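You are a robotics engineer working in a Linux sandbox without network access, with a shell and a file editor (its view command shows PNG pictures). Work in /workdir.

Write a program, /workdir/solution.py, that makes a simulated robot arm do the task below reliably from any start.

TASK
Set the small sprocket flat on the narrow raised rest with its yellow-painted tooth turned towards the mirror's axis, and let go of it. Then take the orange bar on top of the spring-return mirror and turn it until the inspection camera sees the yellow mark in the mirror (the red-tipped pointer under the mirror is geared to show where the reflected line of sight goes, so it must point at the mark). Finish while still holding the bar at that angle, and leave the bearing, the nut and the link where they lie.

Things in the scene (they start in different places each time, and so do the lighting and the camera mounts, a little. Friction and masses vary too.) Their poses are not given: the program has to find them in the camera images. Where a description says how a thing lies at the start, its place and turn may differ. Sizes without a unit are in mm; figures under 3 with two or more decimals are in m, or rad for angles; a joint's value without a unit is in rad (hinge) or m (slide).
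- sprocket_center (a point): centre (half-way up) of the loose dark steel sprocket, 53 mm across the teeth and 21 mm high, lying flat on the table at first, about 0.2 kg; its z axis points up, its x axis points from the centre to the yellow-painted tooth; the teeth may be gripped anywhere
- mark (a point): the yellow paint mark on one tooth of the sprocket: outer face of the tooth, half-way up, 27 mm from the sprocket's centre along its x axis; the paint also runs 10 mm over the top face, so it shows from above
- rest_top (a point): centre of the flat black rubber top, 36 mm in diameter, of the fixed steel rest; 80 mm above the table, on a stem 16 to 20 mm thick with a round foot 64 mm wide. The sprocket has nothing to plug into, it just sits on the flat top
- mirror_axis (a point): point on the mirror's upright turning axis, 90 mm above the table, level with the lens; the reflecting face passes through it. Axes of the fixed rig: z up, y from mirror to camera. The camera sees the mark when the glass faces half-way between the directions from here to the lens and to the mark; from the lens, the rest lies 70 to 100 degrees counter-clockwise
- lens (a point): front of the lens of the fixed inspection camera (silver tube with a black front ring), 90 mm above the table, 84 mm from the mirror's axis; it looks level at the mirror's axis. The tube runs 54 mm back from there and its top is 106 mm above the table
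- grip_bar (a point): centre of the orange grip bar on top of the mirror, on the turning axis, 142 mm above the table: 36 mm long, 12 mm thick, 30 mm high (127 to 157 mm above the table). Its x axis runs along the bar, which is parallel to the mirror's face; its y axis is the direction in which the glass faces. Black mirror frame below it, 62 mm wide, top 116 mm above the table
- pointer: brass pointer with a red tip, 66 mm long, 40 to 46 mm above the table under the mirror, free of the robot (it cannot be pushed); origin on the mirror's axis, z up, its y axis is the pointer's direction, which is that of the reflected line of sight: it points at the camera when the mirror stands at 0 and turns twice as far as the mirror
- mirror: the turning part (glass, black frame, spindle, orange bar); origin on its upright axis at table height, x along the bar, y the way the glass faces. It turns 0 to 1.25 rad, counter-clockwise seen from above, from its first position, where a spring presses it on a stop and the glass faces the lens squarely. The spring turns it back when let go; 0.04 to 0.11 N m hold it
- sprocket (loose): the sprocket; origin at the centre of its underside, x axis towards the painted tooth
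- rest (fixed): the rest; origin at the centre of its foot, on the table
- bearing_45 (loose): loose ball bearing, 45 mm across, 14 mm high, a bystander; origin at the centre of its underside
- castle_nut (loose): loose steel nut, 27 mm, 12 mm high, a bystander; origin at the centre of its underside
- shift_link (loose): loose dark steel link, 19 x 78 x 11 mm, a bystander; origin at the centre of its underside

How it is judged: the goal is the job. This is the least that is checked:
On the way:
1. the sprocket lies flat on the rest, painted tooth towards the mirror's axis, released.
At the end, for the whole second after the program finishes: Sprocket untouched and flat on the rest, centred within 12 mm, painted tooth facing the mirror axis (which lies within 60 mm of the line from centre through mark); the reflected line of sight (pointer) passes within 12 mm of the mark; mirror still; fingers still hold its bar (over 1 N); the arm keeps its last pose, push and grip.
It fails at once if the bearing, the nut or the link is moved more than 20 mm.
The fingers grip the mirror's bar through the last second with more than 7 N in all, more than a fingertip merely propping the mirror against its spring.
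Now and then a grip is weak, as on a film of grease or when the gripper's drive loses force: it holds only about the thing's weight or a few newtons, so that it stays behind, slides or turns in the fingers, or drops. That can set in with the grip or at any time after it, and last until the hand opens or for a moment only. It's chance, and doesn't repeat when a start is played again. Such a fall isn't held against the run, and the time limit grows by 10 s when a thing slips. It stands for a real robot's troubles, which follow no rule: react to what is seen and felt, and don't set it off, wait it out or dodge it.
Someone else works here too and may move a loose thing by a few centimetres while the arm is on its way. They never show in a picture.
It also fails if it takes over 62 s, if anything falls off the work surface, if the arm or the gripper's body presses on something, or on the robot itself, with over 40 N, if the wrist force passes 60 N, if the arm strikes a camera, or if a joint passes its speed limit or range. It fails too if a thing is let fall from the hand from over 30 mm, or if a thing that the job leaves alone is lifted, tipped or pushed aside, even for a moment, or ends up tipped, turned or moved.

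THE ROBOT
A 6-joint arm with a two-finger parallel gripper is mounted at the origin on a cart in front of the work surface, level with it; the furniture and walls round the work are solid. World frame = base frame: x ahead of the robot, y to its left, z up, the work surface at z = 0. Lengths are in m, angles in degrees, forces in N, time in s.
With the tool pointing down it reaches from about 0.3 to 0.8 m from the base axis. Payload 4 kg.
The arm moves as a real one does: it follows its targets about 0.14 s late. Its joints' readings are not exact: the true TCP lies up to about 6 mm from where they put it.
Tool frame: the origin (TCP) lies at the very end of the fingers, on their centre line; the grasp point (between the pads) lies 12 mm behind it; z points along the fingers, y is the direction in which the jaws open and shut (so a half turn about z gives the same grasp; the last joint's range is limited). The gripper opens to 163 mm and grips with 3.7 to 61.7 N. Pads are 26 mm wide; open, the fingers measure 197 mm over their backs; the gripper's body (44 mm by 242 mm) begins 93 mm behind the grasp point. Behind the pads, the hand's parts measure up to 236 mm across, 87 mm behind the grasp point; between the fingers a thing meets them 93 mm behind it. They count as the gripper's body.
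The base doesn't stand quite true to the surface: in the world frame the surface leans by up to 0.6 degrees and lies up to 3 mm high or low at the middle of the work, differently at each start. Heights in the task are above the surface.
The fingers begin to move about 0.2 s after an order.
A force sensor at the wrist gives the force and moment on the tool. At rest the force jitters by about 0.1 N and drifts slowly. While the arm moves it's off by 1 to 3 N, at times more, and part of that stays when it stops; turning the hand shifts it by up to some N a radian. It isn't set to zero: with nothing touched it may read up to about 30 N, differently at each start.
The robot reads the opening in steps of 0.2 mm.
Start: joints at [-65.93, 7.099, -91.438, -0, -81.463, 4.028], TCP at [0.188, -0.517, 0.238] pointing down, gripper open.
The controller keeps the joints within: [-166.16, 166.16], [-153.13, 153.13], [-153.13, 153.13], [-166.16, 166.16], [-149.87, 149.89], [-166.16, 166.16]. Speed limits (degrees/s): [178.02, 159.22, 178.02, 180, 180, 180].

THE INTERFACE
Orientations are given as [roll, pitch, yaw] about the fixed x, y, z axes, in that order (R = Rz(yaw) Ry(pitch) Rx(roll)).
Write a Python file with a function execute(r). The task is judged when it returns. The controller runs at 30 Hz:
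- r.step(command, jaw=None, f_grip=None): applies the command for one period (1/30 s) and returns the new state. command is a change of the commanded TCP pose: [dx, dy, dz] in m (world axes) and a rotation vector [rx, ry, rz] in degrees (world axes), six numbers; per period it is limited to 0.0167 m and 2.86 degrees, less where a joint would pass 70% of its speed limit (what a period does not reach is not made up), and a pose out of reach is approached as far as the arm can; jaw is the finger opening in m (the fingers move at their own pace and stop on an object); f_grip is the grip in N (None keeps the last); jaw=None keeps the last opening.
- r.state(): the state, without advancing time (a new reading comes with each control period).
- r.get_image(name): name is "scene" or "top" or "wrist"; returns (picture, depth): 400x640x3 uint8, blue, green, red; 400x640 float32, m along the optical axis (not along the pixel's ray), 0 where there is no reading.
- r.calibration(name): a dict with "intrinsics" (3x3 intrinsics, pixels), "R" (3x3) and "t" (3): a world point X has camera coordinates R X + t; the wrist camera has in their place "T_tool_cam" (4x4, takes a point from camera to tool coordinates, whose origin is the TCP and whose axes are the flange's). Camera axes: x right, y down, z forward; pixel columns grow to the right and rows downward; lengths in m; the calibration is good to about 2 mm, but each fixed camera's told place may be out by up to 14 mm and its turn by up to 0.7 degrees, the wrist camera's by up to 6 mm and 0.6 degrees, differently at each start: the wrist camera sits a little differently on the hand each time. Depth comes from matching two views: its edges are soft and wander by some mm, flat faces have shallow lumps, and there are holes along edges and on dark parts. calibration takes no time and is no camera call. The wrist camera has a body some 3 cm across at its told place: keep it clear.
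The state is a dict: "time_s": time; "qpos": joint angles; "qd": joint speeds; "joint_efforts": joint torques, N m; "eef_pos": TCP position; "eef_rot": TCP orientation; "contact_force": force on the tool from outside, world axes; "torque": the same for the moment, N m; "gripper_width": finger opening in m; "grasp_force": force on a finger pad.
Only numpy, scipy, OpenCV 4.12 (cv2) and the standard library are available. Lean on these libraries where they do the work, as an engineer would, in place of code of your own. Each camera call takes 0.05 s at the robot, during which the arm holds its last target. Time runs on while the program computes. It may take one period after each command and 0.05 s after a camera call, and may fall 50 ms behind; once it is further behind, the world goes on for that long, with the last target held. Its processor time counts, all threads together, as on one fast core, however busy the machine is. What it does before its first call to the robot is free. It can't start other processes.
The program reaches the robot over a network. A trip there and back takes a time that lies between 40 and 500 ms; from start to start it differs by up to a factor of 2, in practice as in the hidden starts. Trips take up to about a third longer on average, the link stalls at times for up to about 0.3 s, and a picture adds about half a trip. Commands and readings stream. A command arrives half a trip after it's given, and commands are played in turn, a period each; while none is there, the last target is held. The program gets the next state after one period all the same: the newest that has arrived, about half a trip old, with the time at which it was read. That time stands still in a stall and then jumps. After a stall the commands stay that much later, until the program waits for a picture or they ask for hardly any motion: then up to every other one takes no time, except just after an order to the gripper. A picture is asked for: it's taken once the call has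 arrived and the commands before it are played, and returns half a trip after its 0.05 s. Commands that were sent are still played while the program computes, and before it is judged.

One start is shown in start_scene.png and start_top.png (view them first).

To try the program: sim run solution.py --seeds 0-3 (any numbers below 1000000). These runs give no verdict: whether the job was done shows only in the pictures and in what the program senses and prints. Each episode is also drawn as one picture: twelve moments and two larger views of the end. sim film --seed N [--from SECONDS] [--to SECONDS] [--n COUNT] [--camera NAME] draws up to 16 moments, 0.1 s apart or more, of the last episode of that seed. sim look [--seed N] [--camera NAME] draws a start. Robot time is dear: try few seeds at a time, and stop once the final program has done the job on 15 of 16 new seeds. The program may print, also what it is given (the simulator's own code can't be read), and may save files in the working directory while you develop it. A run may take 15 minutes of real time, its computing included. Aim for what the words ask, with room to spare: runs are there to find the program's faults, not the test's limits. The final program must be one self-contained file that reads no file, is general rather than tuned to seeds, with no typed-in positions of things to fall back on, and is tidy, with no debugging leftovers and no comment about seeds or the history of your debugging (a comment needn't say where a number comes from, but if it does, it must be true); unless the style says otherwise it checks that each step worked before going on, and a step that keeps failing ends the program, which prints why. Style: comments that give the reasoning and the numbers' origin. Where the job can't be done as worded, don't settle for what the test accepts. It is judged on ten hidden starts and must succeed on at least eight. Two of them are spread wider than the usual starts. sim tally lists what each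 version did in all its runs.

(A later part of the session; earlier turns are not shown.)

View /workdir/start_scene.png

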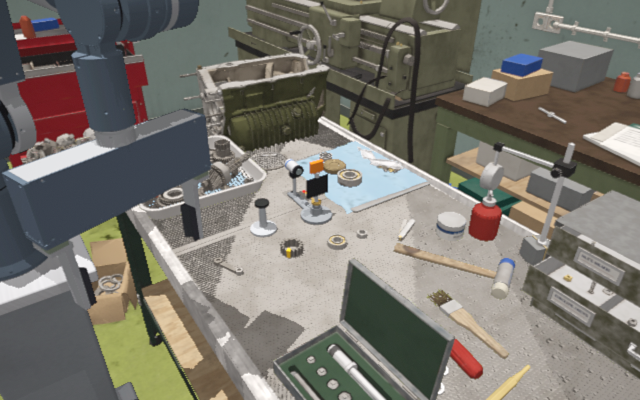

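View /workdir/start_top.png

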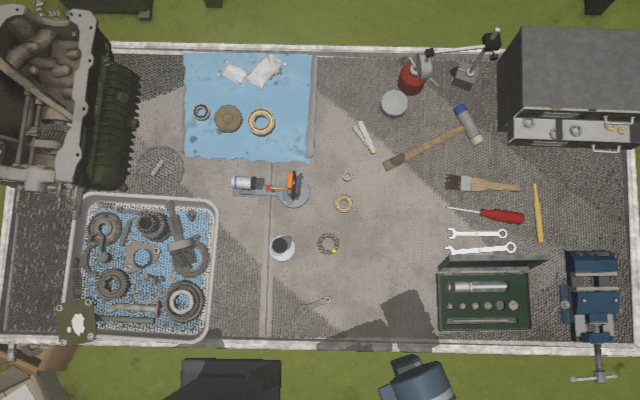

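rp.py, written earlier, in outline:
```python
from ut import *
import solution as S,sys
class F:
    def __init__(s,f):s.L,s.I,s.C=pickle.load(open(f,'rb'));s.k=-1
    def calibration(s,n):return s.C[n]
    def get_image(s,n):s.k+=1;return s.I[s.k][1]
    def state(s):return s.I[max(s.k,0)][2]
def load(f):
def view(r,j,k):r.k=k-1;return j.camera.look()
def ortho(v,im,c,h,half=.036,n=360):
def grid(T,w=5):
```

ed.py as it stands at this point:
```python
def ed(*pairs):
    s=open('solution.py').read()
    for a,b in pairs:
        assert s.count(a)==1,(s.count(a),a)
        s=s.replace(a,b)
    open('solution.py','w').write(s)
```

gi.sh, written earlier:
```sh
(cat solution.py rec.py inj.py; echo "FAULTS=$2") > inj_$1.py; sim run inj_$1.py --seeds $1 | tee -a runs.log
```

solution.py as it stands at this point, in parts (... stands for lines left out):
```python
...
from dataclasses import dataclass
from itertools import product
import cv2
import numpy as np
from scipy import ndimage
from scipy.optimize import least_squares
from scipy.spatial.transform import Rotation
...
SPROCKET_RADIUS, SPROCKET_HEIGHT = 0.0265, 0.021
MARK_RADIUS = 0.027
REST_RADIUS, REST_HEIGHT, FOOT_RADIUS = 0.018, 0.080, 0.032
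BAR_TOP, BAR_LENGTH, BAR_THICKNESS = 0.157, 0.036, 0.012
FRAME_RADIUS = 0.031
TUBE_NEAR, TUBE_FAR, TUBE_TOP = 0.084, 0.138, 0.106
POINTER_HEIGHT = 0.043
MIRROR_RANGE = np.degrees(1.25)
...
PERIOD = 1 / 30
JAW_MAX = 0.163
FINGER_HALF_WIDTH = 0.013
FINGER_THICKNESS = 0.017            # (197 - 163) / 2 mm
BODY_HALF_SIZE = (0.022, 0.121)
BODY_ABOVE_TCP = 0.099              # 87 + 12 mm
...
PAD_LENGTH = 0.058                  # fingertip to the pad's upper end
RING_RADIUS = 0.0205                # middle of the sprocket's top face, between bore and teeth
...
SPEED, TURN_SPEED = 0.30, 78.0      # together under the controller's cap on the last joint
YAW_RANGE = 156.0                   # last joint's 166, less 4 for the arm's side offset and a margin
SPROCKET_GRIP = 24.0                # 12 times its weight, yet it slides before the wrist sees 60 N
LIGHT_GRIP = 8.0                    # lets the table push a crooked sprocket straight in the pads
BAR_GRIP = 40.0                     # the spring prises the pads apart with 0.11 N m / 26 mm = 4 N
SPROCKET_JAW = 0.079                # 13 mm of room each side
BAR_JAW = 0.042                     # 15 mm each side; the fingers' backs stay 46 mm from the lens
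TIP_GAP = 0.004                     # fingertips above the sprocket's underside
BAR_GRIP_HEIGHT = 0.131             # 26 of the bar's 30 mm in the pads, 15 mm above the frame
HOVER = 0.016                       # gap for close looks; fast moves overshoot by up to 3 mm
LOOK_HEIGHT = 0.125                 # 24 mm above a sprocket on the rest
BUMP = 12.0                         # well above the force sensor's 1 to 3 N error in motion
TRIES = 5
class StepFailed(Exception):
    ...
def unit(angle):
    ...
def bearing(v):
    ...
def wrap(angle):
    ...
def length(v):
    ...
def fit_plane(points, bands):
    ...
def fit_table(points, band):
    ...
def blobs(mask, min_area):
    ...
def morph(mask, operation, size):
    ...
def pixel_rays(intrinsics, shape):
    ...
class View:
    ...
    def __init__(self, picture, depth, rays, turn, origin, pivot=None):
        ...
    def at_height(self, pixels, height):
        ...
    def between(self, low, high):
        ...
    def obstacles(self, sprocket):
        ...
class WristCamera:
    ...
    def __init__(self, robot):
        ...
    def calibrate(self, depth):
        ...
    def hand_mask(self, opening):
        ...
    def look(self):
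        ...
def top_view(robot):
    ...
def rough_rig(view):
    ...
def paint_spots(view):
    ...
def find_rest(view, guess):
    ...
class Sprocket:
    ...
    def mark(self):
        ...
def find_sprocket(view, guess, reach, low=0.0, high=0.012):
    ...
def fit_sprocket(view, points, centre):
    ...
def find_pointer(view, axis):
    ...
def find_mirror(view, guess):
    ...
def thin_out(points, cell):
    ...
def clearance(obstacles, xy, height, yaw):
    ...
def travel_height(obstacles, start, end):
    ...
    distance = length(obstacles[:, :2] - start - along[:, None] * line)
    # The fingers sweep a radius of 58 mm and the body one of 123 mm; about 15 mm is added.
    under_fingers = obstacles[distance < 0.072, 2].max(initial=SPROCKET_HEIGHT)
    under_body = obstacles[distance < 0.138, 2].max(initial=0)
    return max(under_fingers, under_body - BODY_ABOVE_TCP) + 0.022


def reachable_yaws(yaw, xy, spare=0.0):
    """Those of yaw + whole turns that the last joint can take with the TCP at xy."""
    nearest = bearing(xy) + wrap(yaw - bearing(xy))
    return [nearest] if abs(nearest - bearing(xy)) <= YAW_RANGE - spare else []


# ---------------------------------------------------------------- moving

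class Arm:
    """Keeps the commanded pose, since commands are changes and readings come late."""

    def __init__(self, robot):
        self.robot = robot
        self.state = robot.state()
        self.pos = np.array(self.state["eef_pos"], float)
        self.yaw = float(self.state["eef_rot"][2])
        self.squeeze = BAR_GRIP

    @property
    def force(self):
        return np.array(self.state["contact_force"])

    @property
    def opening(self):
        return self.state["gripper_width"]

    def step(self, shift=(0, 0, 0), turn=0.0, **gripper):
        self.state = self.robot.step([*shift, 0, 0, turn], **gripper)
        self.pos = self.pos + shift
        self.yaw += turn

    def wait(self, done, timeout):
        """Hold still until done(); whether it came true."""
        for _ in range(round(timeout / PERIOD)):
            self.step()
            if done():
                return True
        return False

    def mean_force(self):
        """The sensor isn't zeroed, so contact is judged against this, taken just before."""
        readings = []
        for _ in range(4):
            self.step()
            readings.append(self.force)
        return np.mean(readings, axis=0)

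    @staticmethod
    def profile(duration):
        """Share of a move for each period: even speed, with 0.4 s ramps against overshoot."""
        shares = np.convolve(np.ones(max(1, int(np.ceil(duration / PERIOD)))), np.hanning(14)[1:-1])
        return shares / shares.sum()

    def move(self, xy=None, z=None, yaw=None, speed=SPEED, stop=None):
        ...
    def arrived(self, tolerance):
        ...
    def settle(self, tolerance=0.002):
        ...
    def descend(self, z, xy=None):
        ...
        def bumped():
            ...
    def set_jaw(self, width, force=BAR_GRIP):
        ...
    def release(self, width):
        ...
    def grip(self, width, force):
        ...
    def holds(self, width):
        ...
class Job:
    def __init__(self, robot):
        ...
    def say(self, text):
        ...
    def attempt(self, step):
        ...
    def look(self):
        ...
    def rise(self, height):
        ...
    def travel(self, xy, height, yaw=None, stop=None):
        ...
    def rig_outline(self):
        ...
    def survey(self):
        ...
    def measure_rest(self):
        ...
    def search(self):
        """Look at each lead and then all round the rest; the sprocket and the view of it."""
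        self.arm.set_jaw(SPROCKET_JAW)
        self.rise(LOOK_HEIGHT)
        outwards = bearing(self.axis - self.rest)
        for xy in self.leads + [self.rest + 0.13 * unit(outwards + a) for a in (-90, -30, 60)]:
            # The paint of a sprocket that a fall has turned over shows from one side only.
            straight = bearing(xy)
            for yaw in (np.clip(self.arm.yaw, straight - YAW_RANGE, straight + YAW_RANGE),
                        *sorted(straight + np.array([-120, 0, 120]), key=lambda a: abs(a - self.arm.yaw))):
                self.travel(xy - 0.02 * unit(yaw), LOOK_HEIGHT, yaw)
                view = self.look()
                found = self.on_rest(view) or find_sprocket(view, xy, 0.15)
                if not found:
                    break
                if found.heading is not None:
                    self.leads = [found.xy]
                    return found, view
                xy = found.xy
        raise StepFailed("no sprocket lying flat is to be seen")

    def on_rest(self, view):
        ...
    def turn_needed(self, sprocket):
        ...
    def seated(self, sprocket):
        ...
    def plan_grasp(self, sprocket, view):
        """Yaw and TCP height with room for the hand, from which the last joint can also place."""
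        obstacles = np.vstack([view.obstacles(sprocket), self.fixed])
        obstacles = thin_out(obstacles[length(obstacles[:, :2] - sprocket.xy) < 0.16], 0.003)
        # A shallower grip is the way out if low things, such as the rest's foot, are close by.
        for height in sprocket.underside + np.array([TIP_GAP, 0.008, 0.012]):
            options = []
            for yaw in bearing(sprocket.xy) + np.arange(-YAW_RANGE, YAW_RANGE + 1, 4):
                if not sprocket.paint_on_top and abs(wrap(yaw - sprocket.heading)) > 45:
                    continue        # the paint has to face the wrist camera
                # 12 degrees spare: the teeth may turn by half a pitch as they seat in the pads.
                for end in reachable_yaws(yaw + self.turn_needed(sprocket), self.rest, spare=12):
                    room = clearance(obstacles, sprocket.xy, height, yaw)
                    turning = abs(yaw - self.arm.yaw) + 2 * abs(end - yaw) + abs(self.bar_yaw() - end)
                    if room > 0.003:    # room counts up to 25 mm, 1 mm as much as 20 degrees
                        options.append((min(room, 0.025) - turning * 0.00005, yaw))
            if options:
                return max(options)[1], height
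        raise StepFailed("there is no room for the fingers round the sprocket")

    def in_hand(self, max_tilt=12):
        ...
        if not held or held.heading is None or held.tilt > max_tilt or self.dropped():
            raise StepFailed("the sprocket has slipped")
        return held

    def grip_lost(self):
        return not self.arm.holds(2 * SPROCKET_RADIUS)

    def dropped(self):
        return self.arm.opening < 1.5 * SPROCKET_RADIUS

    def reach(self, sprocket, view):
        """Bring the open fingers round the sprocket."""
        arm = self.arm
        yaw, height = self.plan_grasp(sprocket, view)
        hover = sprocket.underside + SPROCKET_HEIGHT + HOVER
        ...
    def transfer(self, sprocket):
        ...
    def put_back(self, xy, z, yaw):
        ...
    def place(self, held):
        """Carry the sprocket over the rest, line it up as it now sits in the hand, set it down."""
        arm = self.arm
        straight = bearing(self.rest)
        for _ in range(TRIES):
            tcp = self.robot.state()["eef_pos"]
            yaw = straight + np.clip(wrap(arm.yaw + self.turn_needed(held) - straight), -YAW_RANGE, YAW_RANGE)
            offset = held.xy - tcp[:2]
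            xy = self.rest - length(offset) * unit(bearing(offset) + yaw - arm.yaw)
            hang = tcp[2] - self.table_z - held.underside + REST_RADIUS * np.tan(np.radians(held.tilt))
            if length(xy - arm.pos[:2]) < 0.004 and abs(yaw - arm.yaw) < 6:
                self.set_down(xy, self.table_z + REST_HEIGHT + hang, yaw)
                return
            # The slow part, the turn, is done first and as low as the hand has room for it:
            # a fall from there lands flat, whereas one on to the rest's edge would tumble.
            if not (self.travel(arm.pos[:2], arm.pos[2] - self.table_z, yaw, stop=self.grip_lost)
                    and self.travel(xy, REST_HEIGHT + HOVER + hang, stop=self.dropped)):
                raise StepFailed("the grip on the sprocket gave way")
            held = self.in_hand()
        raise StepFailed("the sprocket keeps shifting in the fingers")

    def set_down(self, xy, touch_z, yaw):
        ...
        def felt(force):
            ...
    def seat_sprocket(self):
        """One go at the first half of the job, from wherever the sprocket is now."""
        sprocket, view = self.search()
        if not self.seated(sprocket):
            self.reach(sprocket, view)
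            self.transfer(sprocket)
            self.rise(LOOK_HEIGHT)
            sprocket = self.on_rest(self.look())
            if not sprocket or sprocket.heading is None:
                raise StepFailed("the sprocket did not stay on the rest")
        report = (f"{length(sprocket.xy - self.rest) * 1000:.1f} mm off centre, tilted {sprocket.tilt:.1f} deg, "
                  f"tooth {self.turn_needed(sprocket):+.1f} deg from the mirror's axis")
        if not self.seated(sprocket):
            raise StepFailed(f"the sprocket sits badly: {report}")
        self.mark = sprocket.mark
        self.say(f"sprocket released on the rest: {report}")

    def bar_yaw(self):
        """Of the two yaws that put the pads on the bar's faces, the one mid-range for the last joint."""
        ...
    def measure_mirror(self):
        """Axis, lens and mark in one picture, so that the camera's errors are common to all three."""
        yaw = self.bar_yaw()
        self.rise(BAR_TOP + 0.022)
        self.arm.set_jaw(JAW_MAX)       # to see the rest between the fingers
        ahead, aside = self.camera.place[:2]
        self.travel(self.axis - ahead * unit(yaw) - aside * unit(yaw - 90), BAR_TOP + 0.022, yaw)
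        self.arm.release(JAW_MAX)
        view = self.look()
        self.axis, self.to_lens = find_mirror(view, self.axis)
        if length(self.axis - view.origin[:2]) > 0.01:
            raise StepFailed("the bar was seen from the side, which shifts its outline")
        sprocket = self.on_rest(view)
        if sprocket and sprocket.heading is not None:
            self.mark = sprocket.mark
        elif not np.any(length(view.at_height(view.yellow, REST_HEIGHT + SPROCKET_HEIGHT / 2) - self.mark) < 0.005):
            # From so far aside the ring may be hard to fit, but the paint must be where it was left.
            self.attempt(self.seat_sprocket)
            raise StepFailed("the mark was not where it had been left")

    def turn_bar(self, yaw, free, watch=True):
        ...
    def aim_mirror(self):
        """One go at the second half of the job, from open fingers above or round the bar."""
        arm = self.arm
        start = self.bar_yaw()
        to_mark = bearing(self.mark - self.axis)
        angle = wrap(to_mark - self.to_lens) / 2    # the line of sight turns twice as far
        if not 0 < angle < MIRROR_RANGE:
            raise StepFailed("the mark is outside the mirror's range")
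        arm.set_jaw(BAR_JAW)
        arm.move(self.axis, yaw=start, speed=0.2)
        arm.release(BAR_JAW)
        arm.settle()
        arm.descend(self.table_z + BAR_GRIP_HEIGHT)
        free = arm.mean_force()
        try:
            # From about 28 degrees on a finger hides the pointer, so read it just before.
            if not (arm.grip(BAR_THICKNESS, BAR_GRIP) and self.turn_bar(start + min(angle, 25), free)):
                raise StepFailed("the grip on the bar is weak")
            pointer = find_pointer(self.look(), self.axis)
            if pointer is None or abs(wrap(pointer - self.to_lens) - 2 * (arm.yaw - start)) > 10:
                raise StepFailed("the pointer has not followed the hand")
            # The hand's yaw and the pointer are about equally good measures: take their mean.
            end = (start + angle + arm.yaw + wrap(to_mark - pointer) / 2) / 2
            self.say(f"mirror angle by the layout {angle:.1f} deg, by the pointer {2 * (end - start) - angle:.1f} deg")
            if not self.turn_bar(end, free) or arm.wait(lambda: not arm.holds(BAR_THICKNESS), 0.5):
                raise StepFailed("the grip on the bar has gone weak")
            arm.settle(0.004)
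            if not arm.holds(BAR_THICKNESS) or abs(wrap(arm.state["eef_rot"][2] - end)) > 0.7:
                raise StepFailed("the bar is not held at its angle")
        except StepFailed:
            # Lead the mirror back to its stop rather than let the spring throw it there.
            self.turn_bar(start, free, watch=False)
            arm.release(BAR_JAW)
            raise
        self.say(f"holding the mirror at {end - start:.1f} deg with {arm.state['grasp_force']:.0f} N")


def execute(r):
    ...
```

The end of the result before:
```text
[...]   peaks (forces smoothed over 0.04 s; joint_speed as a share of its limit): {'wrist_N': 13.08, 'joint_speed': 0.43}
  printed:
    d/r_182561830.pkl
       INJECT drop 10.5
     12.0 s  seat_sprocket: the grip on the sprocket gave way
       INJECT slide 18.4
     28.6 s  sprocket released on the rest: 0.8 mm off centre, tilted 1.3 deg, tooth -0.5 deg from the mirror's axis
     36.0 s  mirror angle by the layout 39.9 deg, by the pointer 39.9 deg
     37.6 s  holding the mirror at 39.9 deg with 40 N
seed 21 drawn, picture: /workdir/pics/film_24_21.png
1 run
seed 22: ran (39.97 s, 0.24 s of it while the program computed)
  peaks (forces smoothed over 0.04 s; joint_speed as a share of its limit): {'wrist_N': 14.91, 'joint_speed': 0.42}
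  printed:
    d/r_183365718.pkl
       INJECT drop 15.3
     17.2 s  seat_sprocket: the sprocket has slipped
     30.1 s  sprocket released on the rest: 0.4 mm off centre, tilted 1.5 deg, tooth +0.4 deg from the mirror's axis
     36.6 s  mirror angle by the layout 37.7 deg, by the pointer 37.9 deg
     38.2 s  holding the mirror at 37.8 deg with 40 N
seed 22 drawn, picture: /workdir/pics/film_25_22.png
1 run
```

```bash
cd /workdir; sh gi.sh 23 "{0:('drop',lambda z,d,a,r:z>.07 and r<.135)}"
sh gi.sh 1 "{0:('drop',lambda z,d,a,r:z>.07 and r<.15)}"
sh gi.sh 24 "{0:('drop',lambda z,d,a,r:d>.005 and r<.07)}"
cat > sh.py <<'E'
from rp import *
import re
runs=re.findall(r'seed (\d+): .*?(d/r_\d+.pkl).*?([\d.]+) s  s',open('runs.log').read(),re.S)[-int(sys.argv[1]):];T=[]
for sd,f,t in runs:
    r=F(f);I=[cv2.putText(x[0][60:400,130:490].copy(),'%s %.1f'%(sd,s['time_s']),(5,25),0,.8,(0,0,255),2) for n,x,s in r.I if s['time_s']>float(t)-.6][:5];T+=I+[I[0]*0]*(5-len(I))
cv2.imwrite('m.png',grid(T))
E
python3 sh.py 4
```

View /workdir/m.png

```text
seed 23: ran (40.02 s, 0.05 s of it while the program computed)
  peaks (forces smoothed over 0.04 s; joint_speed as a share of its limit): {'wrist_N': 6.92, 'joint_speed': 0.42}; upsets: ['sprocket was moved 27 mm at 1.5 s']
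  printed:
    d/r_184619281.pkl
       INJECT drop 11.6
     13.0 s  seat_sprocket: the grip on the sprocket gave way
     28.1 s  sprocket released on the rest: 1.7 mm off centre, tilted 0.8 deg, tooth -0.6 deg from the mirror's axis
     29.9 s  measure_mirror: the bar was seen from the side, which shifts its outline
     36.7 s  mirror angle by the layout 38.2 deg, by the pointer 38.3 deg
     38.3 s  holding the mirror at 38.3 deg with 40 N
seed 23 drawn, picture: /workdir/pics/film_26_23.png
1 run
seed 1: ran (40.21 s, 0.05 s of it while the program computed)
  peaks (forces smoothed over 0.04 s; joint_speed as a share of its limit): {'wrist_N': 13.94, 'joint_speed': 0.43}
  printed:
    d/r_185596282.pkl
       INJECT drop 13.8
     15.6 s  seat_sprocket: the sprocket has slipped
     29.6 s  sprocket released on the rest: 0.9 mm off centre, tilted 1.0 deg, tooth -0.5 deg from the mirror's axis
     36.7 s  mirror angle by the layout 43.8 deg, by the pointer 44.0 deg
     38.5 s  holding the mirror at 43.9 deg with 40 N
seed 1 drawn, picture: /workdir/pics/film_27_1.png
1 run
seed 24: ran (35.33 s, 0.05 s of it while the program computed)
  peaks (forces smoothed over 0.04 s; joint_speed as a share of its limit): {'wrist_N': 13.85, 'joint_speed': 0.45}; upsets: ['sprocket was moved 35 mm at 1.2 s']
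  printed:
    d/r_186346101.pkl
       INJECT drop 12.4
     14.0 s  seat_sprocket: the sprocket has slipped
     24.9 s  sprocket released on the rest: 0.8 mm off centre, tilted 1.7 deg, tooth +0.6 deg from the mirror's axis
     31.9 s  mirror angle by the layout 42.3 deg, by the pointer 42.5 deg
     33.6 s  holding the mirror at 42.4 deg with 40 N
seed 24 drawn, picture: /workdir/pics/film_28_24.png
1 run
```

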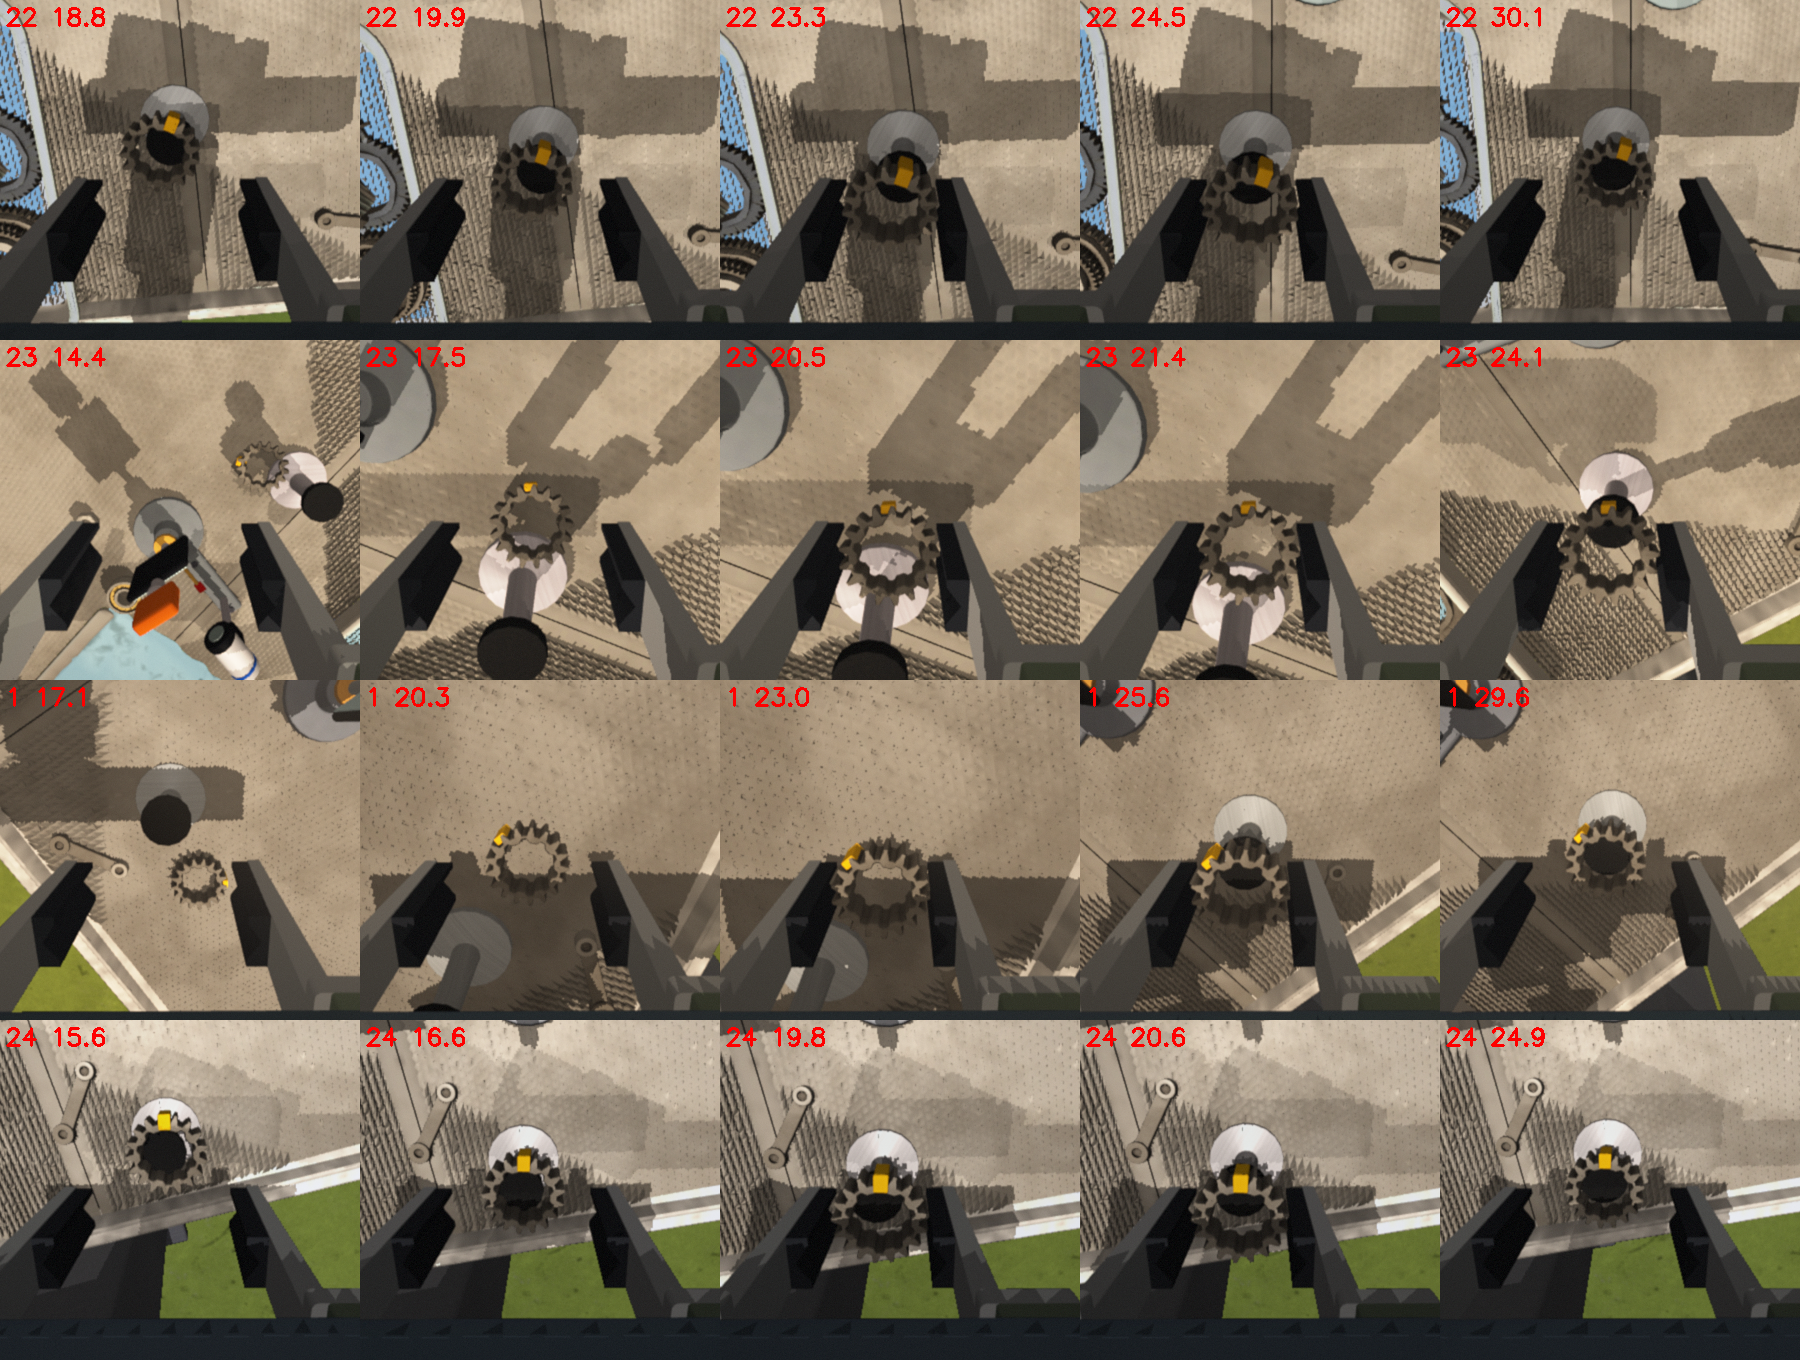

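```bash
cd /workdir; python3 - <<'E'
from ed import ed
ed(("""        self.say(f"sprocket released on the rest: {report}")
""","""        self.say(f"sprocket released on the rest: {report}")
        if not sprocket.paint_on_top:
            self.say("note: it lies upside down; the painted outer face still looks at the mirror")
"""),
("""        if sprocket and sprocket.heading is not None:
            self.mark""","""        if sprocket and sprocket.heading is not None and length(sprocket.mark - self.mark) < 0.006:
            self.mark"""),
('''def reachable_yaws(yaw, xy, spare=0.0):
    """Those of yaw + whole turns that the last joint can take with the TCP at xy."""
    nearest = bearing(xy) + wrap(yaw - bearing(xy))
    return [nearest] if abs(nearest - bearing(xy)) <= YAW_RANGE - spare else []
''','''def reachable_yaw(yaw, xy, spare=0.0):
    """The yaw closest to this one that the last joint can take with the TCP at xy.

    That joint is near zero when the yaw equals the direction from the base to the TCP.
    """
    return bearing(xy) + np.clip(wrap(yaw - bearing(xy)), spare - YAW_RANGE, YAW_RANGE - spare)
'''),
("""                for end in reachable_yaws(yaw + self.turn_needed(sprocket), self.rest, spare=12):
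                    room = clearance(obstacles, sprocket.xy, height, yaw)
                    turning = abs(yaw - self.arm.yaw) + 2 * abs(end - yaw) + abs(self.bar_yaw() - end)
                    if room > 0.003:    # room counts up to 25 mm, 1 mm as much as 20 degrees
                        options.append((min(room, 0.025) - turning * 0.00005, yaw))
""","""                wanted = yaw + self.turn_needed(sprocket)
                end = reachable_yaw(wanted, self.rest, spare=12)
                room = clearance(obstacles, sprocket.xy, height, yaw)
                if abs(wrap(end - wanted)) < 0.1 and room > 0.003:
                    # Room counts up to 25 mm, 1 mm as much as 20 degrees of turning (10 when loaded).
                    turning = abs(yaw - self.arm.yaw) + 2 * abs(end - yaw) + abs(self.bar_yaw() - end)
                    options.append((min(room, 0.025) - turning * 0.00005, yaw))
"""),
("""            straight = bearing(xy)
            for yaw in (np.clip(self.arm.yaw, straight - YAW_RANGE, straight + YAW_RANGE),
                        *sorted(straight + np.array([-120, 0, 120]), key=lambda a: abs(a - self.arm.yaw))):
""","""            for yaw in reachable_yaw(self.arm.yaw + np.array([0, 120, -120]), xy):
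"""),
("        straight = bearing(self.rest)\n",""),
("straight + np.clip(wrap(arm.yaw + self.turn_needed(held) - straight), -YAW_RANGE, YAW_RANGE)","reachable_yaw(arm.yaw + self.turn_needed(held), self.rest)"),
("""            end = (start + angle + arm.yaw + wrap(to_mark - pointer) / 2) / 2
            self.say(f"mirror angle by the layout {angle:.1f} deg, by the pointer {2 * (end - start) - angle:.1f} deg")
""","""            by_pointer = arm.yaw - start + wrap(to_mark - pointer) / 2
            end = start + (angle + by_pointer) / 2
            self.say(f"mirror angle by the layout {angle:.1f} deg, by the pointer {by_pointer:.1f} deg")
"""),
("    def dropped(self):\n",'    def dropped(self):\n        """The fingers have closed well past the sprocket\'s width."""\n'),
("""def profile(duration):""","""def profile(duration):"""),
)
E
cat > a6.py <<'E'
from rp import *
import re
for sd,f in re.findall(r'seed (\d+): .*?(d/r_\d+.pkl)',open('runs.log').read(),re.S):
    r,j=load(f);k=max(i for i,(n,x,s) in enumerate(r.I) if n=='wrist' and s['gripper_width']>.11);w=view(r,j,k);ax,tl=S.find_mirror(w,w.origin[:2]);c=S.find_rest(view(r,j,3),j.rest)
    print(sd,'shift',np.round((c-j.rest)*1e3),'axis err',np.round((j.axis+c-j.rest-ax)*1e3,1),round(j.to_lens-tl,1),'cam',np.round((w.origin[:2]-ax)*1e3,1),len(j.leads))
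E
python3 a6.py; python3 -m pyflakes solution.py; sed -n '/^class Job/,$p' solution.py
```

```text
1 shift [ 12. -14.] axis err [-3.5 -1.5] -1.1 cam [-5.1 -0.3] 1
2 shift [-11.  -9.] axis err [ 1.5 -9.1] -0.4 cam [ 2.2 -7.2] 1
3 shift [ 0. 10.] axis err [-6.1 -6.1] -2.3 cam [-2.6 -3.3] 1
4 shift [14. -4.] axis err [ 0.2 -6.2] -1.1 cam [ 0.2 -4.8] 1
5 shift [ 2. -1.] axis err [-4.2 -6.8] -1.6 cam [-4.5 -4.5] 1
6 shift [3. 6.] axis err [-5.  -3.3] -1.3 cam [-4.3 -2.4] 1
7 shift [-1.  2.] axis err [-0.5 -0.7] -1.5 cam [-1.5  1.6] 1
8 shift [-5. 12.] axis err [-11.2   0.6] -3.7 cam [-6.  -0.5] 1
9 shift [-12.  -4.] axis err [ 2.  -6.3] 0.7 cam [ 1.9 -5.7] 1
10 shift [ 1. -8.] axis err [-6.4 -7.4] -2.7 cam [-7.8 -4.3] 1
11 shift [17.  4.] axis err [-3.3 -0.6] -1.3 cam [-1.5 -0.9] 1
12 shift [-6. -4.] axis err [-4.8 -2.7] -0.1 cam [-4.1 -1.7] 1
13 shift [-16.  -9.] axis err [-5.6 -4.3] 1.3 cam [-6.2 -3.2] 1
20 shift [ 1. 17.] axis err [-6.2 -2.4] -0.1 cam [-6.6 -1.2] 1
21 shift [-11.  -9.] axis err [-3.2 -3.3] -1.9 cam [-5.1 -4.1] 1
22 shift [2. 3.] axis err [-4. -7.] -0.8 cam [-4.6 -6.1] 1
23 shift [-9. 13.] axis err [-11.8  -0.8] -0.8 cam [-0.8 -0.9] 1
1 shift [ 12. -14.] axis err [-3.2 -1.1] -0.6 cam [-5.4  1. ] 1
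24 shift [ 10. -11.] axis err [-4.   2.5] -0.1 cam [-3.1  5.9] 1
class Job:
    def __init__(self, robot):
        self.robot = robot
        self.arm = Arm(robot)
        self.camera = None
        self.table_z = 0.0              # under the hand, from the latest wrist picture
        self.axis = self.rest = self.to_lens = None
        self.fixed = None               # points on the tall things, which don't move
        self.leads = []                 # places where the sprocket may be, likeliest first
        self.mark = None

    def say(self, text):
        print(f"{self.robot.state()['time_s']:5.1f} s  {text}")

    def attempt(self, step):
        for _ in range(TRIES):
            try:
                return step()
            except StepFailed as failure:
                reason = f"{step.__name__}: {failure}"
                self.say(reason)
        raise StepFailed(f"{reason} (tried {TRIES} times)")

    def look(self):
        self.arm.settle()
        view = self.camera.look()
        self.table_z = view.table_z
        return view

    def rise(self, height):
        self.arm.move(z=max(self.arm.pos[2], self.table_z + height))

    def travel(self, xy, height, yaw=None, stop=None):
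        """Go up, then across, above all that is on the way; end at `height` or, if need be, higher."""
        arm = self.arm
        crossing = self.table_z + travel_height(self.fixed, arm.pos[:2], xy)
        end = self.table_z + max(height, travel_height(self.fixed, xy, xy))
        return ((arm.pos[2] > crossing - 0.004 or arm.move(z=crossing, stop=stop))
                and arm.move(xy, max(crossing, end), yaw, stop=stop)
                and arm.move(z=end, stop=stop))

    def rig_outline(self):
        """Points round the rig's parts at their stated heights, which the top camera reads low."""
        circle = np.array([unit(angle) for angle in range(0, 360, 15)])
        parts = [(self.rest, REST_RADIUS, REST_HEIGHT), (self.axis, FRAME_RADIUS, BAR_TOP)]
        parts += [(self.axis + along * unit(self.to_lens), 0.018, TUBE_TOP)
                  for along in np.linspace(TUBE_NEAR + 0.01, TUBE_FAR - 0.01, 3)]
        return np.vstack([np.c_[centre + radius * circle, np.full(len(circle), height)]
                          for centre, radius, height in parts])

    def survey(self):
        """Calibrate the wrist camera and map the bench while the arm is out of the top view."""
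        self.camera = WristCamera(self.robot)
        view = top_view(self.robot)
        self.axis, self.to_lens, self.rest = rough_rig(view)
        # The brass pointer, 66 mm long, is yellow too.
        self.leads = [xy for xy in paint_spots(view) if length(xy - self.axis) > 0.066][:2]
        tall = thin_out(view.points[view.between(0.05, 0.30)], 0.006)
        # Leave out the robot (base to hand) and the rest; the other things get 15 mm for soft depth.
        robot = np.linspace(0, 1, 8)[:, None] * self.arm.pos[:2]
        tall = tall[(length(tall[:, None, :2] - robot).min(1) > 0.15) & (length(tall[:, :2] - self.rest) > 0.04)]
        self.fixed = np.vstack([tall + [0, 0, 0.015], self.rig_outline()])

    def measure_rest(self):
        """The bore (about 32 mm) is nearly as wide as the rest, so this has to be good to 2 mm."""
        self.arm.set_jaw(SPROCKET_JAW)
        # Stopping 60 mm short puts the camera, 83 mm ahead of the TCP, nearly above the rest.
        self.travel(self.rest - 0.06 * unit(self.arm.yaw), LOOK_HEIGHT)
        shift = find_rest(self.look(), self.rest) - self.rest
        # That is the top camera's error, and holds for everything else it saw.
        self.rest, self.axis = self.rest + shift, self.axis + shift
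        self.leads = [lead + shift for lead in self.leads]
        self.fixed[:, :2] += shift

    def search(self):
        """Look at each lead and then all round the rest; the sprocket and the view of it."""
        self.arm.set_jaw(SPROCKET_JAW)
        self.rise(LOOK_HEIGHT)
        outwards = bearing(self.axis - self.rest)
        for xy in self.leads + [self.rest + 0.13 * unit(outwards + a) for a in (-90, -30, 60)]:
            # The paint of a sprocket that a fall has turned over shows from one side only.
            for yaw in reachable_yaw(self.arm.yaw + np.array([0, 120, -120]), xy):
                self.travel(xy - 0.02 * unit(yaw), LOOK_HEIGHT, yaw)
                view = self.look()
                found = self.on_rest(view) or find_sprocket(view, xy, 0.15)
                if not found:
                    break
                if found.heading is not None:
                    self.leads = [found.xy]
                    return found, view
                xy = found.xy
        raise StepFailed("no sprocket lying flat is to be seen")

    def on_rest(self, view):
        return find_sprocket(view, self.rest, 0.02, REST_HEIGHT, REST_HEIGHT + 0.004)

    def turn_needed(self, sprocket):
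        return wrap(bearing(self.axis - self.rest) - sprocket.heading)

    def seated(self, sprocket):
        """Well inside what the job needs: 12 mm, and about 20 degrees of heading."""
        return (abs(sprocket.underside - REST_HEIGHT) < 0.004 and sprocket.tilt < 6
                and length(sprocket.xy - self.rest) < 0.005 and abs(self.turn_needed(sprocket)) < 10)

    def plan_grasp(self, sprocket, view):
        """Yaw and TCP height with room for the hand, from which the last joint can also place."""
        obstacles = np.vstack([view.obstacles(sprocket), self.fixed])
        obstacles = thin_out(obstacles[length(obstacles[:, :2] - sprocket.xy) < 0.16], 0.003)
        # A shallower grip is the way out if low things, such as the rest's foot, are close by.
        for height in sprocket.underside + np.array([TIP_GAP, 0.008, 0.012]):
            options = []
            for yaw in bearing(sprocket.xy) + np.arange(-YAW_RANGE, YAW_RANGE + 1, 4):
                if not sprocket.paint_on_top and abs(wrap(yaw - sprocket.heading)) > 45:
                    continue        # the paint has to face the wrist camera
                # 12 degrees spare: the teeth may turn by half a pitch as they seat in the pads.
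                wanted = yaw + self.turn_needed(sprocket)
                end = reachable_yaw(wanted, self.rest, spare=12)
                room = clearance(obstacles, sprocket.xy, height, yaw)
                if abs(wrap(end - wanted)) < 0.1 and room > 0.003:
                    # Room counts up to 25 mm, 1 mm as much as 20 degrees of turning (10 when loaded).
                    turning = abs(yaw - self.arm.yaw) + 2 * abs(end - yaw) + abs(self.bar_yaw() - end)
                    options.append((min(room, 0.025) - turning * 0.00005, yaw))
            if options:
                return max(options)[1], height
        raise StepFailed("there is no room for the fingers round the sprocket")

    def in_hand(self, max_tilt=12):
        """The held sprocket as the wrist camera sees it, if it is fit to be carried and set down."""
        view = self.look()
        tips = self.arm.pos[2] - self.table_z
        held = find_sprocket(view, self.arm.pos[:2], 0.015, tips - 0.016, tips + 0.004)
        if not held or held.heading is None or held.tilt > max_tilt or self.dropped():
            raise StepFailed("the sprocket has slipped")
        return held

    def grip_lost(self):
        return not self.arm.holds(2 * SPROCKET_RADIUS)

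    def dropped(self):
        """The fingers have closed well past the sprocket's width."""
        return self.arm.opening < 1.5 * SPROCKET_RADIUS

    def reach(self, sprocket, view):
        """Bring the open fingers round the sprocket."""
        arm = self.arm
        yaw, height = self.plan_grasp(sprocket, view)
        hover = sprocket.underside + SPROCKET_HEIGHT + HOVER
        self.travel(sprocket.xy, hover, yaw)
        arm.move(z=self.table_z + hover, speed=0.2)
        # A last look from just above: someone may have moved it, or a bystander, meanwhile.
        view = self.look()
        planned, floor = sprocket, max(0.0, sprocket.underside - 0.003)
        sprocket = find_sprocket(view, planned.xy, 0.08, floor, floor + 0.012)
        if not sprocket or sprocket.heading is None:
            raise StepFailed("the sprocket is no longer where it was")
        self.leads = [sprocket.xy]
        if length(sprocket.xy - planned.xy) > 0.007:
            raise StepFailed("the sprocket was moved while the arm was on its way")
        # 2 mm more lenient than the plan, so that noise alone does not overturn it.
        if clearance(view.obstacles(sprocket), sprocket.xy, height + 0.002, yaw) < 0.001:
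            raise StepFailed("something is now in the fingers' way")
        arm.descend(self.table_z + height, sprocket.xy)

    def transfer(self, sprocket):
        """Grip, lift, carry and set down; after a slip, leave the sprocket ready for a new grip."""
        arm = self.arm
        home_xy, home_z, home_yaw = arm.pos[:2], arm.pos[2], arm.yaw
        if not arm.grip(2 * SPROCKET_RADIUS, SPROCKET_GRIP):
            reason = f"poor grip: {arm.opening * 1000:.1f} mm, {arm.state['grasp_force']:.1f} N"
            arm.release(SPROCKET_JAW)
            raise StepFailed(reason)
        try:
            # See that it comes along before it goes high; 20 mm clears the tallest bystander.
            arm.move(z=home_z + 0.020, speed=0.1)
            # After a fall it may lie on the rest's foot, under the overhanging top: come out first.
            outwards = home_xy - self.rest
            if sprocket.underside < REST_HEIGHT / 2 and length(outwards) < FOOT_RADIUS + SPROCKET_RADIUS:
                self.in_hand(max_tilt=25)
                home_xy = self.rest + (FOOT_RADIUS + SPROCKET_RADIUS + 0.003) * unit(bearing(outwards))
                arm.move(home_xy, speed=0.1)
            held = self.in_hand()
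            if held.underside < sprocket.underside + 0.016 or self.grip_lost():
                raise StepFailed("the sprocket slipped as it was lifted")
            self.place(held)
        except StepFailed:
            self.put_back(home_xy, home_z, home_yaw)
            raise

    def put_back(self, xy, z, yaw):
        """Return a badly held sprocket to where there is known to be room, and open the hand."""
        arm = self.arm
        if not self.dropped() and (length(xy - arm.pos[:2]) > 0.001 or abs(yaw - arm.yaw) > 1):
            # 15 mm of extra height, since it may hang askew below the fingertips.
            arm.move(z=arm.pos[2] + 0.015)
            self.travel(xy, arm.pos[2] - self.table_z, yaw, stop=self.dropped)
        # Even on edge it hangs no more than its radius below the tips.
        if not self.dropped() and arm.move(z=min(arm.pos[2], z + SPROCKET_RADIUS - TIP_GAP),
                                           speed=0.15, stop=self.dropped):
            arm.settle()
            arm.set_jaw(0.0, LIGHT_GRIP)
            if not arm.wait(self.dropped, 0.3):
                free = arm.force
                arm.move(z=z + 0.002, speed=0.02,
                         stop=lambda: self.dropped() or length(arm.force - free) > 2 * BUMP)
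        self.leads = [np.array(arm.state["eef_pos"][:2]), xy]
        arm.release(SPROCKET_JAW)

    def place(self, held):
        """Carry the sprocket over the rest, line it up as it now sits in the hand, set it down."""
        arm = self.arm
        for _ in range(TRIES):
            tcp = self.robot.state()["eef_pos"]
            yaw = reachable_yaw(arm.yaw + self.turn_needed(held), self.rest)
            offset = held.xy - tcp[:2]
            xy = self.rest - length(offset) * unit(bearing(offset) + yaw - arm.yaw)
            hang = tcp[2] - self.table_z - held.underside + REST_RADIUS * np.tan(np.radians(held.tilt))
            if length(xy - arm.pos[:2]) < 0.004 and abs(yaw - arm.yaw) < 6:
                self.set_down(xy, self.table_z + REST_HEIGHT + hang, yaw)
                return
            # The slow part, the turn, is done first and as low as the hand has room for it:
            # a fall from there lands flat, whereas one on to the rest's edge would tumble.
            if not (self.travel(arm.pos[:2], arm.pos[2] - self.table_z, yaw, stop=self.grip_lost)
                    and self.travel(xy, REST_HEIGHT + HOVER + hang, stop=self.dropped)):
                raise StepFailed("the grip on the sprocket gave way")
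            held = self.in_hand()
        raise StepFailed("the sprocket keeps shifting in the fingers")

    def set_down(self, xy, touch_z, yaw):
        """Go to 2 mm short of where the sprocket should touch, creep on until it is felt, let go."""
        arm = self.arm
        free = arm.mean_force()

        def felt(force):
            return arm.force[2] - free[2] > force or self.dropped()

        # It touches early if it has slid since the picture; 6 N is twice the sensor's error in motion.
        if arm.move(xy, touch_z + 0.002, yaw, speed=0.025, stop=lambda: felt(6.0)):
            arm.settle(0.001)
            # At 4 mm/s the 0.3 s between touching and stopping is 1.2 mm of push, which is taken back.
            while arm.pos[2] > touch_z - 0.005 and not felt(2.5):
                arm.step((0, 0, -0.004 * PERIOD))
        arm.step((0, 0, 0.0012))
        arm.release(SPROCKET_JAW)
        self.leads = [self.rest]

    def seat_sprocket(self):
        """One go at the first half of the job, from wherever the sprocket is now."""
        sprocket, view = self.search()
        if not self.seated(sprocket):
            self.reach(sprocket, view)
            self.transfer(sprocket)
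            self.rise(LOOK_HEIGHT)
            sprocket = self.on_rest(self.look())
            if not sprocket or sprocket.heading is None:
                raise StepFailed("the sprocket did not stay on the rest")
        report = (f"{length(sprocket.xy - self.rest) * 1000:.1f} mm off centre, tilted {sprocket.tilt:.1f} deg, "
                  f"tooth {self.turn_needed(sprocket):+.1f} deg from the mirror's axis")
        if not self.seated(sprocket):
            raise StepFailed(f"the sprocket sits badly: {report}")
        self.mark = sprocket.mark
        self.say(f"sprocket released on the rest: {report}")
        if not sprocket.paint_on_top:
            self.say("note: it lies upside down; the painted outer face still looks at the mirror")

    def bar_yaw(self):
        """Of the two yaws that put the pads on the bar's faces, the one mid-range for the last joint."""
        straight = bearing(self.axis) - MIRROR_RANGE / 2
        return straight + (self.to_lens - straight) % 180 - 90

    def measure_mirror(self):
        """Axis, lens and mark in one picture, so that the camera's errors are common to all three."""
        yaw = self.bar_yaw()
        self.rise(BAR_TOP + 0.022)
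        self.arm.set_jaw(JAW_MAX)       # to see the rest between the fingers
        ahead, aside = self.camera.place[:2]
        self.travel(self.axis - ahead * unit(yaw) - aside * unit(yaw - 90), BAR_TOP + 0.022, yaw)
        self.arm.release(JAW_MAX)
        view = self.look()
        self.axis, self.to_lens = find_mirror(view, self.axis)
        if length(self.axis - view.origin[:2]) > 0.01:
            raise StepFailed("the bar was seen from the side, which shifts its outline")
        sprocket = self.on_rest(view)
        if sprocket and sprocket.heading is not None and length(sprocket.mark - self.mark) < 0.006:
            self.mark = sprocket.mark
        elif not np.any(length(view.at_height(view.yellow, REST_HEIGHT + SPROCKET_HEIGHT / 2) - self.mark) < 0.005):
            # From so far aside the ring may be hard to fit, but the paint must be where it was left.
            self.attempt(self.seat_sprocket)
            raise StepFailed("the mark was not where it had been left")

    def turn_bar(self, yaw, free, watch=True):
        """Turn about the mirror's axis, giving way to side forces; whether the grip lasted."""
        arm = self.arm
        turn = yaw - arm.yaw
        for share in np.r_[arm.profile(abs(turn) / 35), np.zeros(10)]:
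            # Forces under 4 N may be the sensor's drift. The gain is low because of the lag.
            push = arm.force - free
            push *= max(0.0, 1 - 4.0 / max(length(push), 1e-6))
            arm.step(push * 0.00012 * PERIOD, turn * share)
            if watch and not arm.holds(BAR_THICKNESS):
                return False
        return True

    def aim_mirror(self):
        """One go at the second half of the job, from open fingers above or round the bar."""
        arm = self.arm
        start = self.bar_yaw()
        to_mark = bearing(self.mark - self.axis)
        angle = wrap(to_mark - self.to_lens) / 2    # the line of sight turns twice as far
        if not 0 < angle < MIRROR_RANGE:
            raise StepFailed("the mark is outside the mirror's range")
        arm.set_jaw(BAR_JAW)
        arm.move(self.axis, yaw=start, speed=0.2)
        arm.release(BAR_JAW)
        arm.settle()
        arm.descend(self.table_z + BAR_GRIP_HEIGHT)
        free = arm.mean_force()
        try:
            # From about 28 degrees on a finger hides the pointer, so read it just before.
            if not (arm.grip(BAR_THICKNESS, BAR_GRIP) and self.turn_bar(start + min(angle, 25), free)):
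                raise StepFailed("the grip on the bar is weak")
            pointer = find_pointer(self.look(), self.axis)
            if pointer is None or abs(wrap(pointer - self.to_lens) - 2 * (arm.yaw - start)) > 10:
                raise StepFailed("the pointer has not followed the hand")
            # The hand's yaw and the pointer are about equally good measures: take their mean.
            by_pointer = arm.yaw - start + wrap(to_mark - pointer) / 2
            end = start + (angle + by_pointer) / 2
            self.say(f"mirror angle by the layout {angle:.1f} deg, by the pointer {by_pointer:.1f} deg")
            if not self.turn_bar(end, free) or arm.wait(lambda: not arm.holds(BAR_THICKNESS), 0.5):
                raise StepFailed("the grip on the bar has gone weak")
            arm.settle(0.004)
            if not arm.holds(BAR_THICKNESS) or abs(wrap(arm.state["eef_rot"][2] - end)) > 0.7:
                raise StepFailed("the bar is not held at its angle")
        except StepFailed:
            # Lead the mirror back to its stop rather than let the spring throw it there.
            self.turn_bar(start, free, watch=False)
            arm.release(BAR_JAW)
            raise
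        self.say(f"holding the mirror at {end - start:.1f} deg with {arm.state['grasp_force']:.0f} N")


def execute(r):
    cv2.setNumThreads(1)    # processor time counts for all threads together
    job = Job(r)
    try:
        for step in (job.survey, job.measure_rest, job.seat_sprocket, job.measure_mirror, job.aim_mirror):
            job.attempt(step)
    except StepFailed as failure:
        job.say(f"stopped, the job is not done: {failure}")
```

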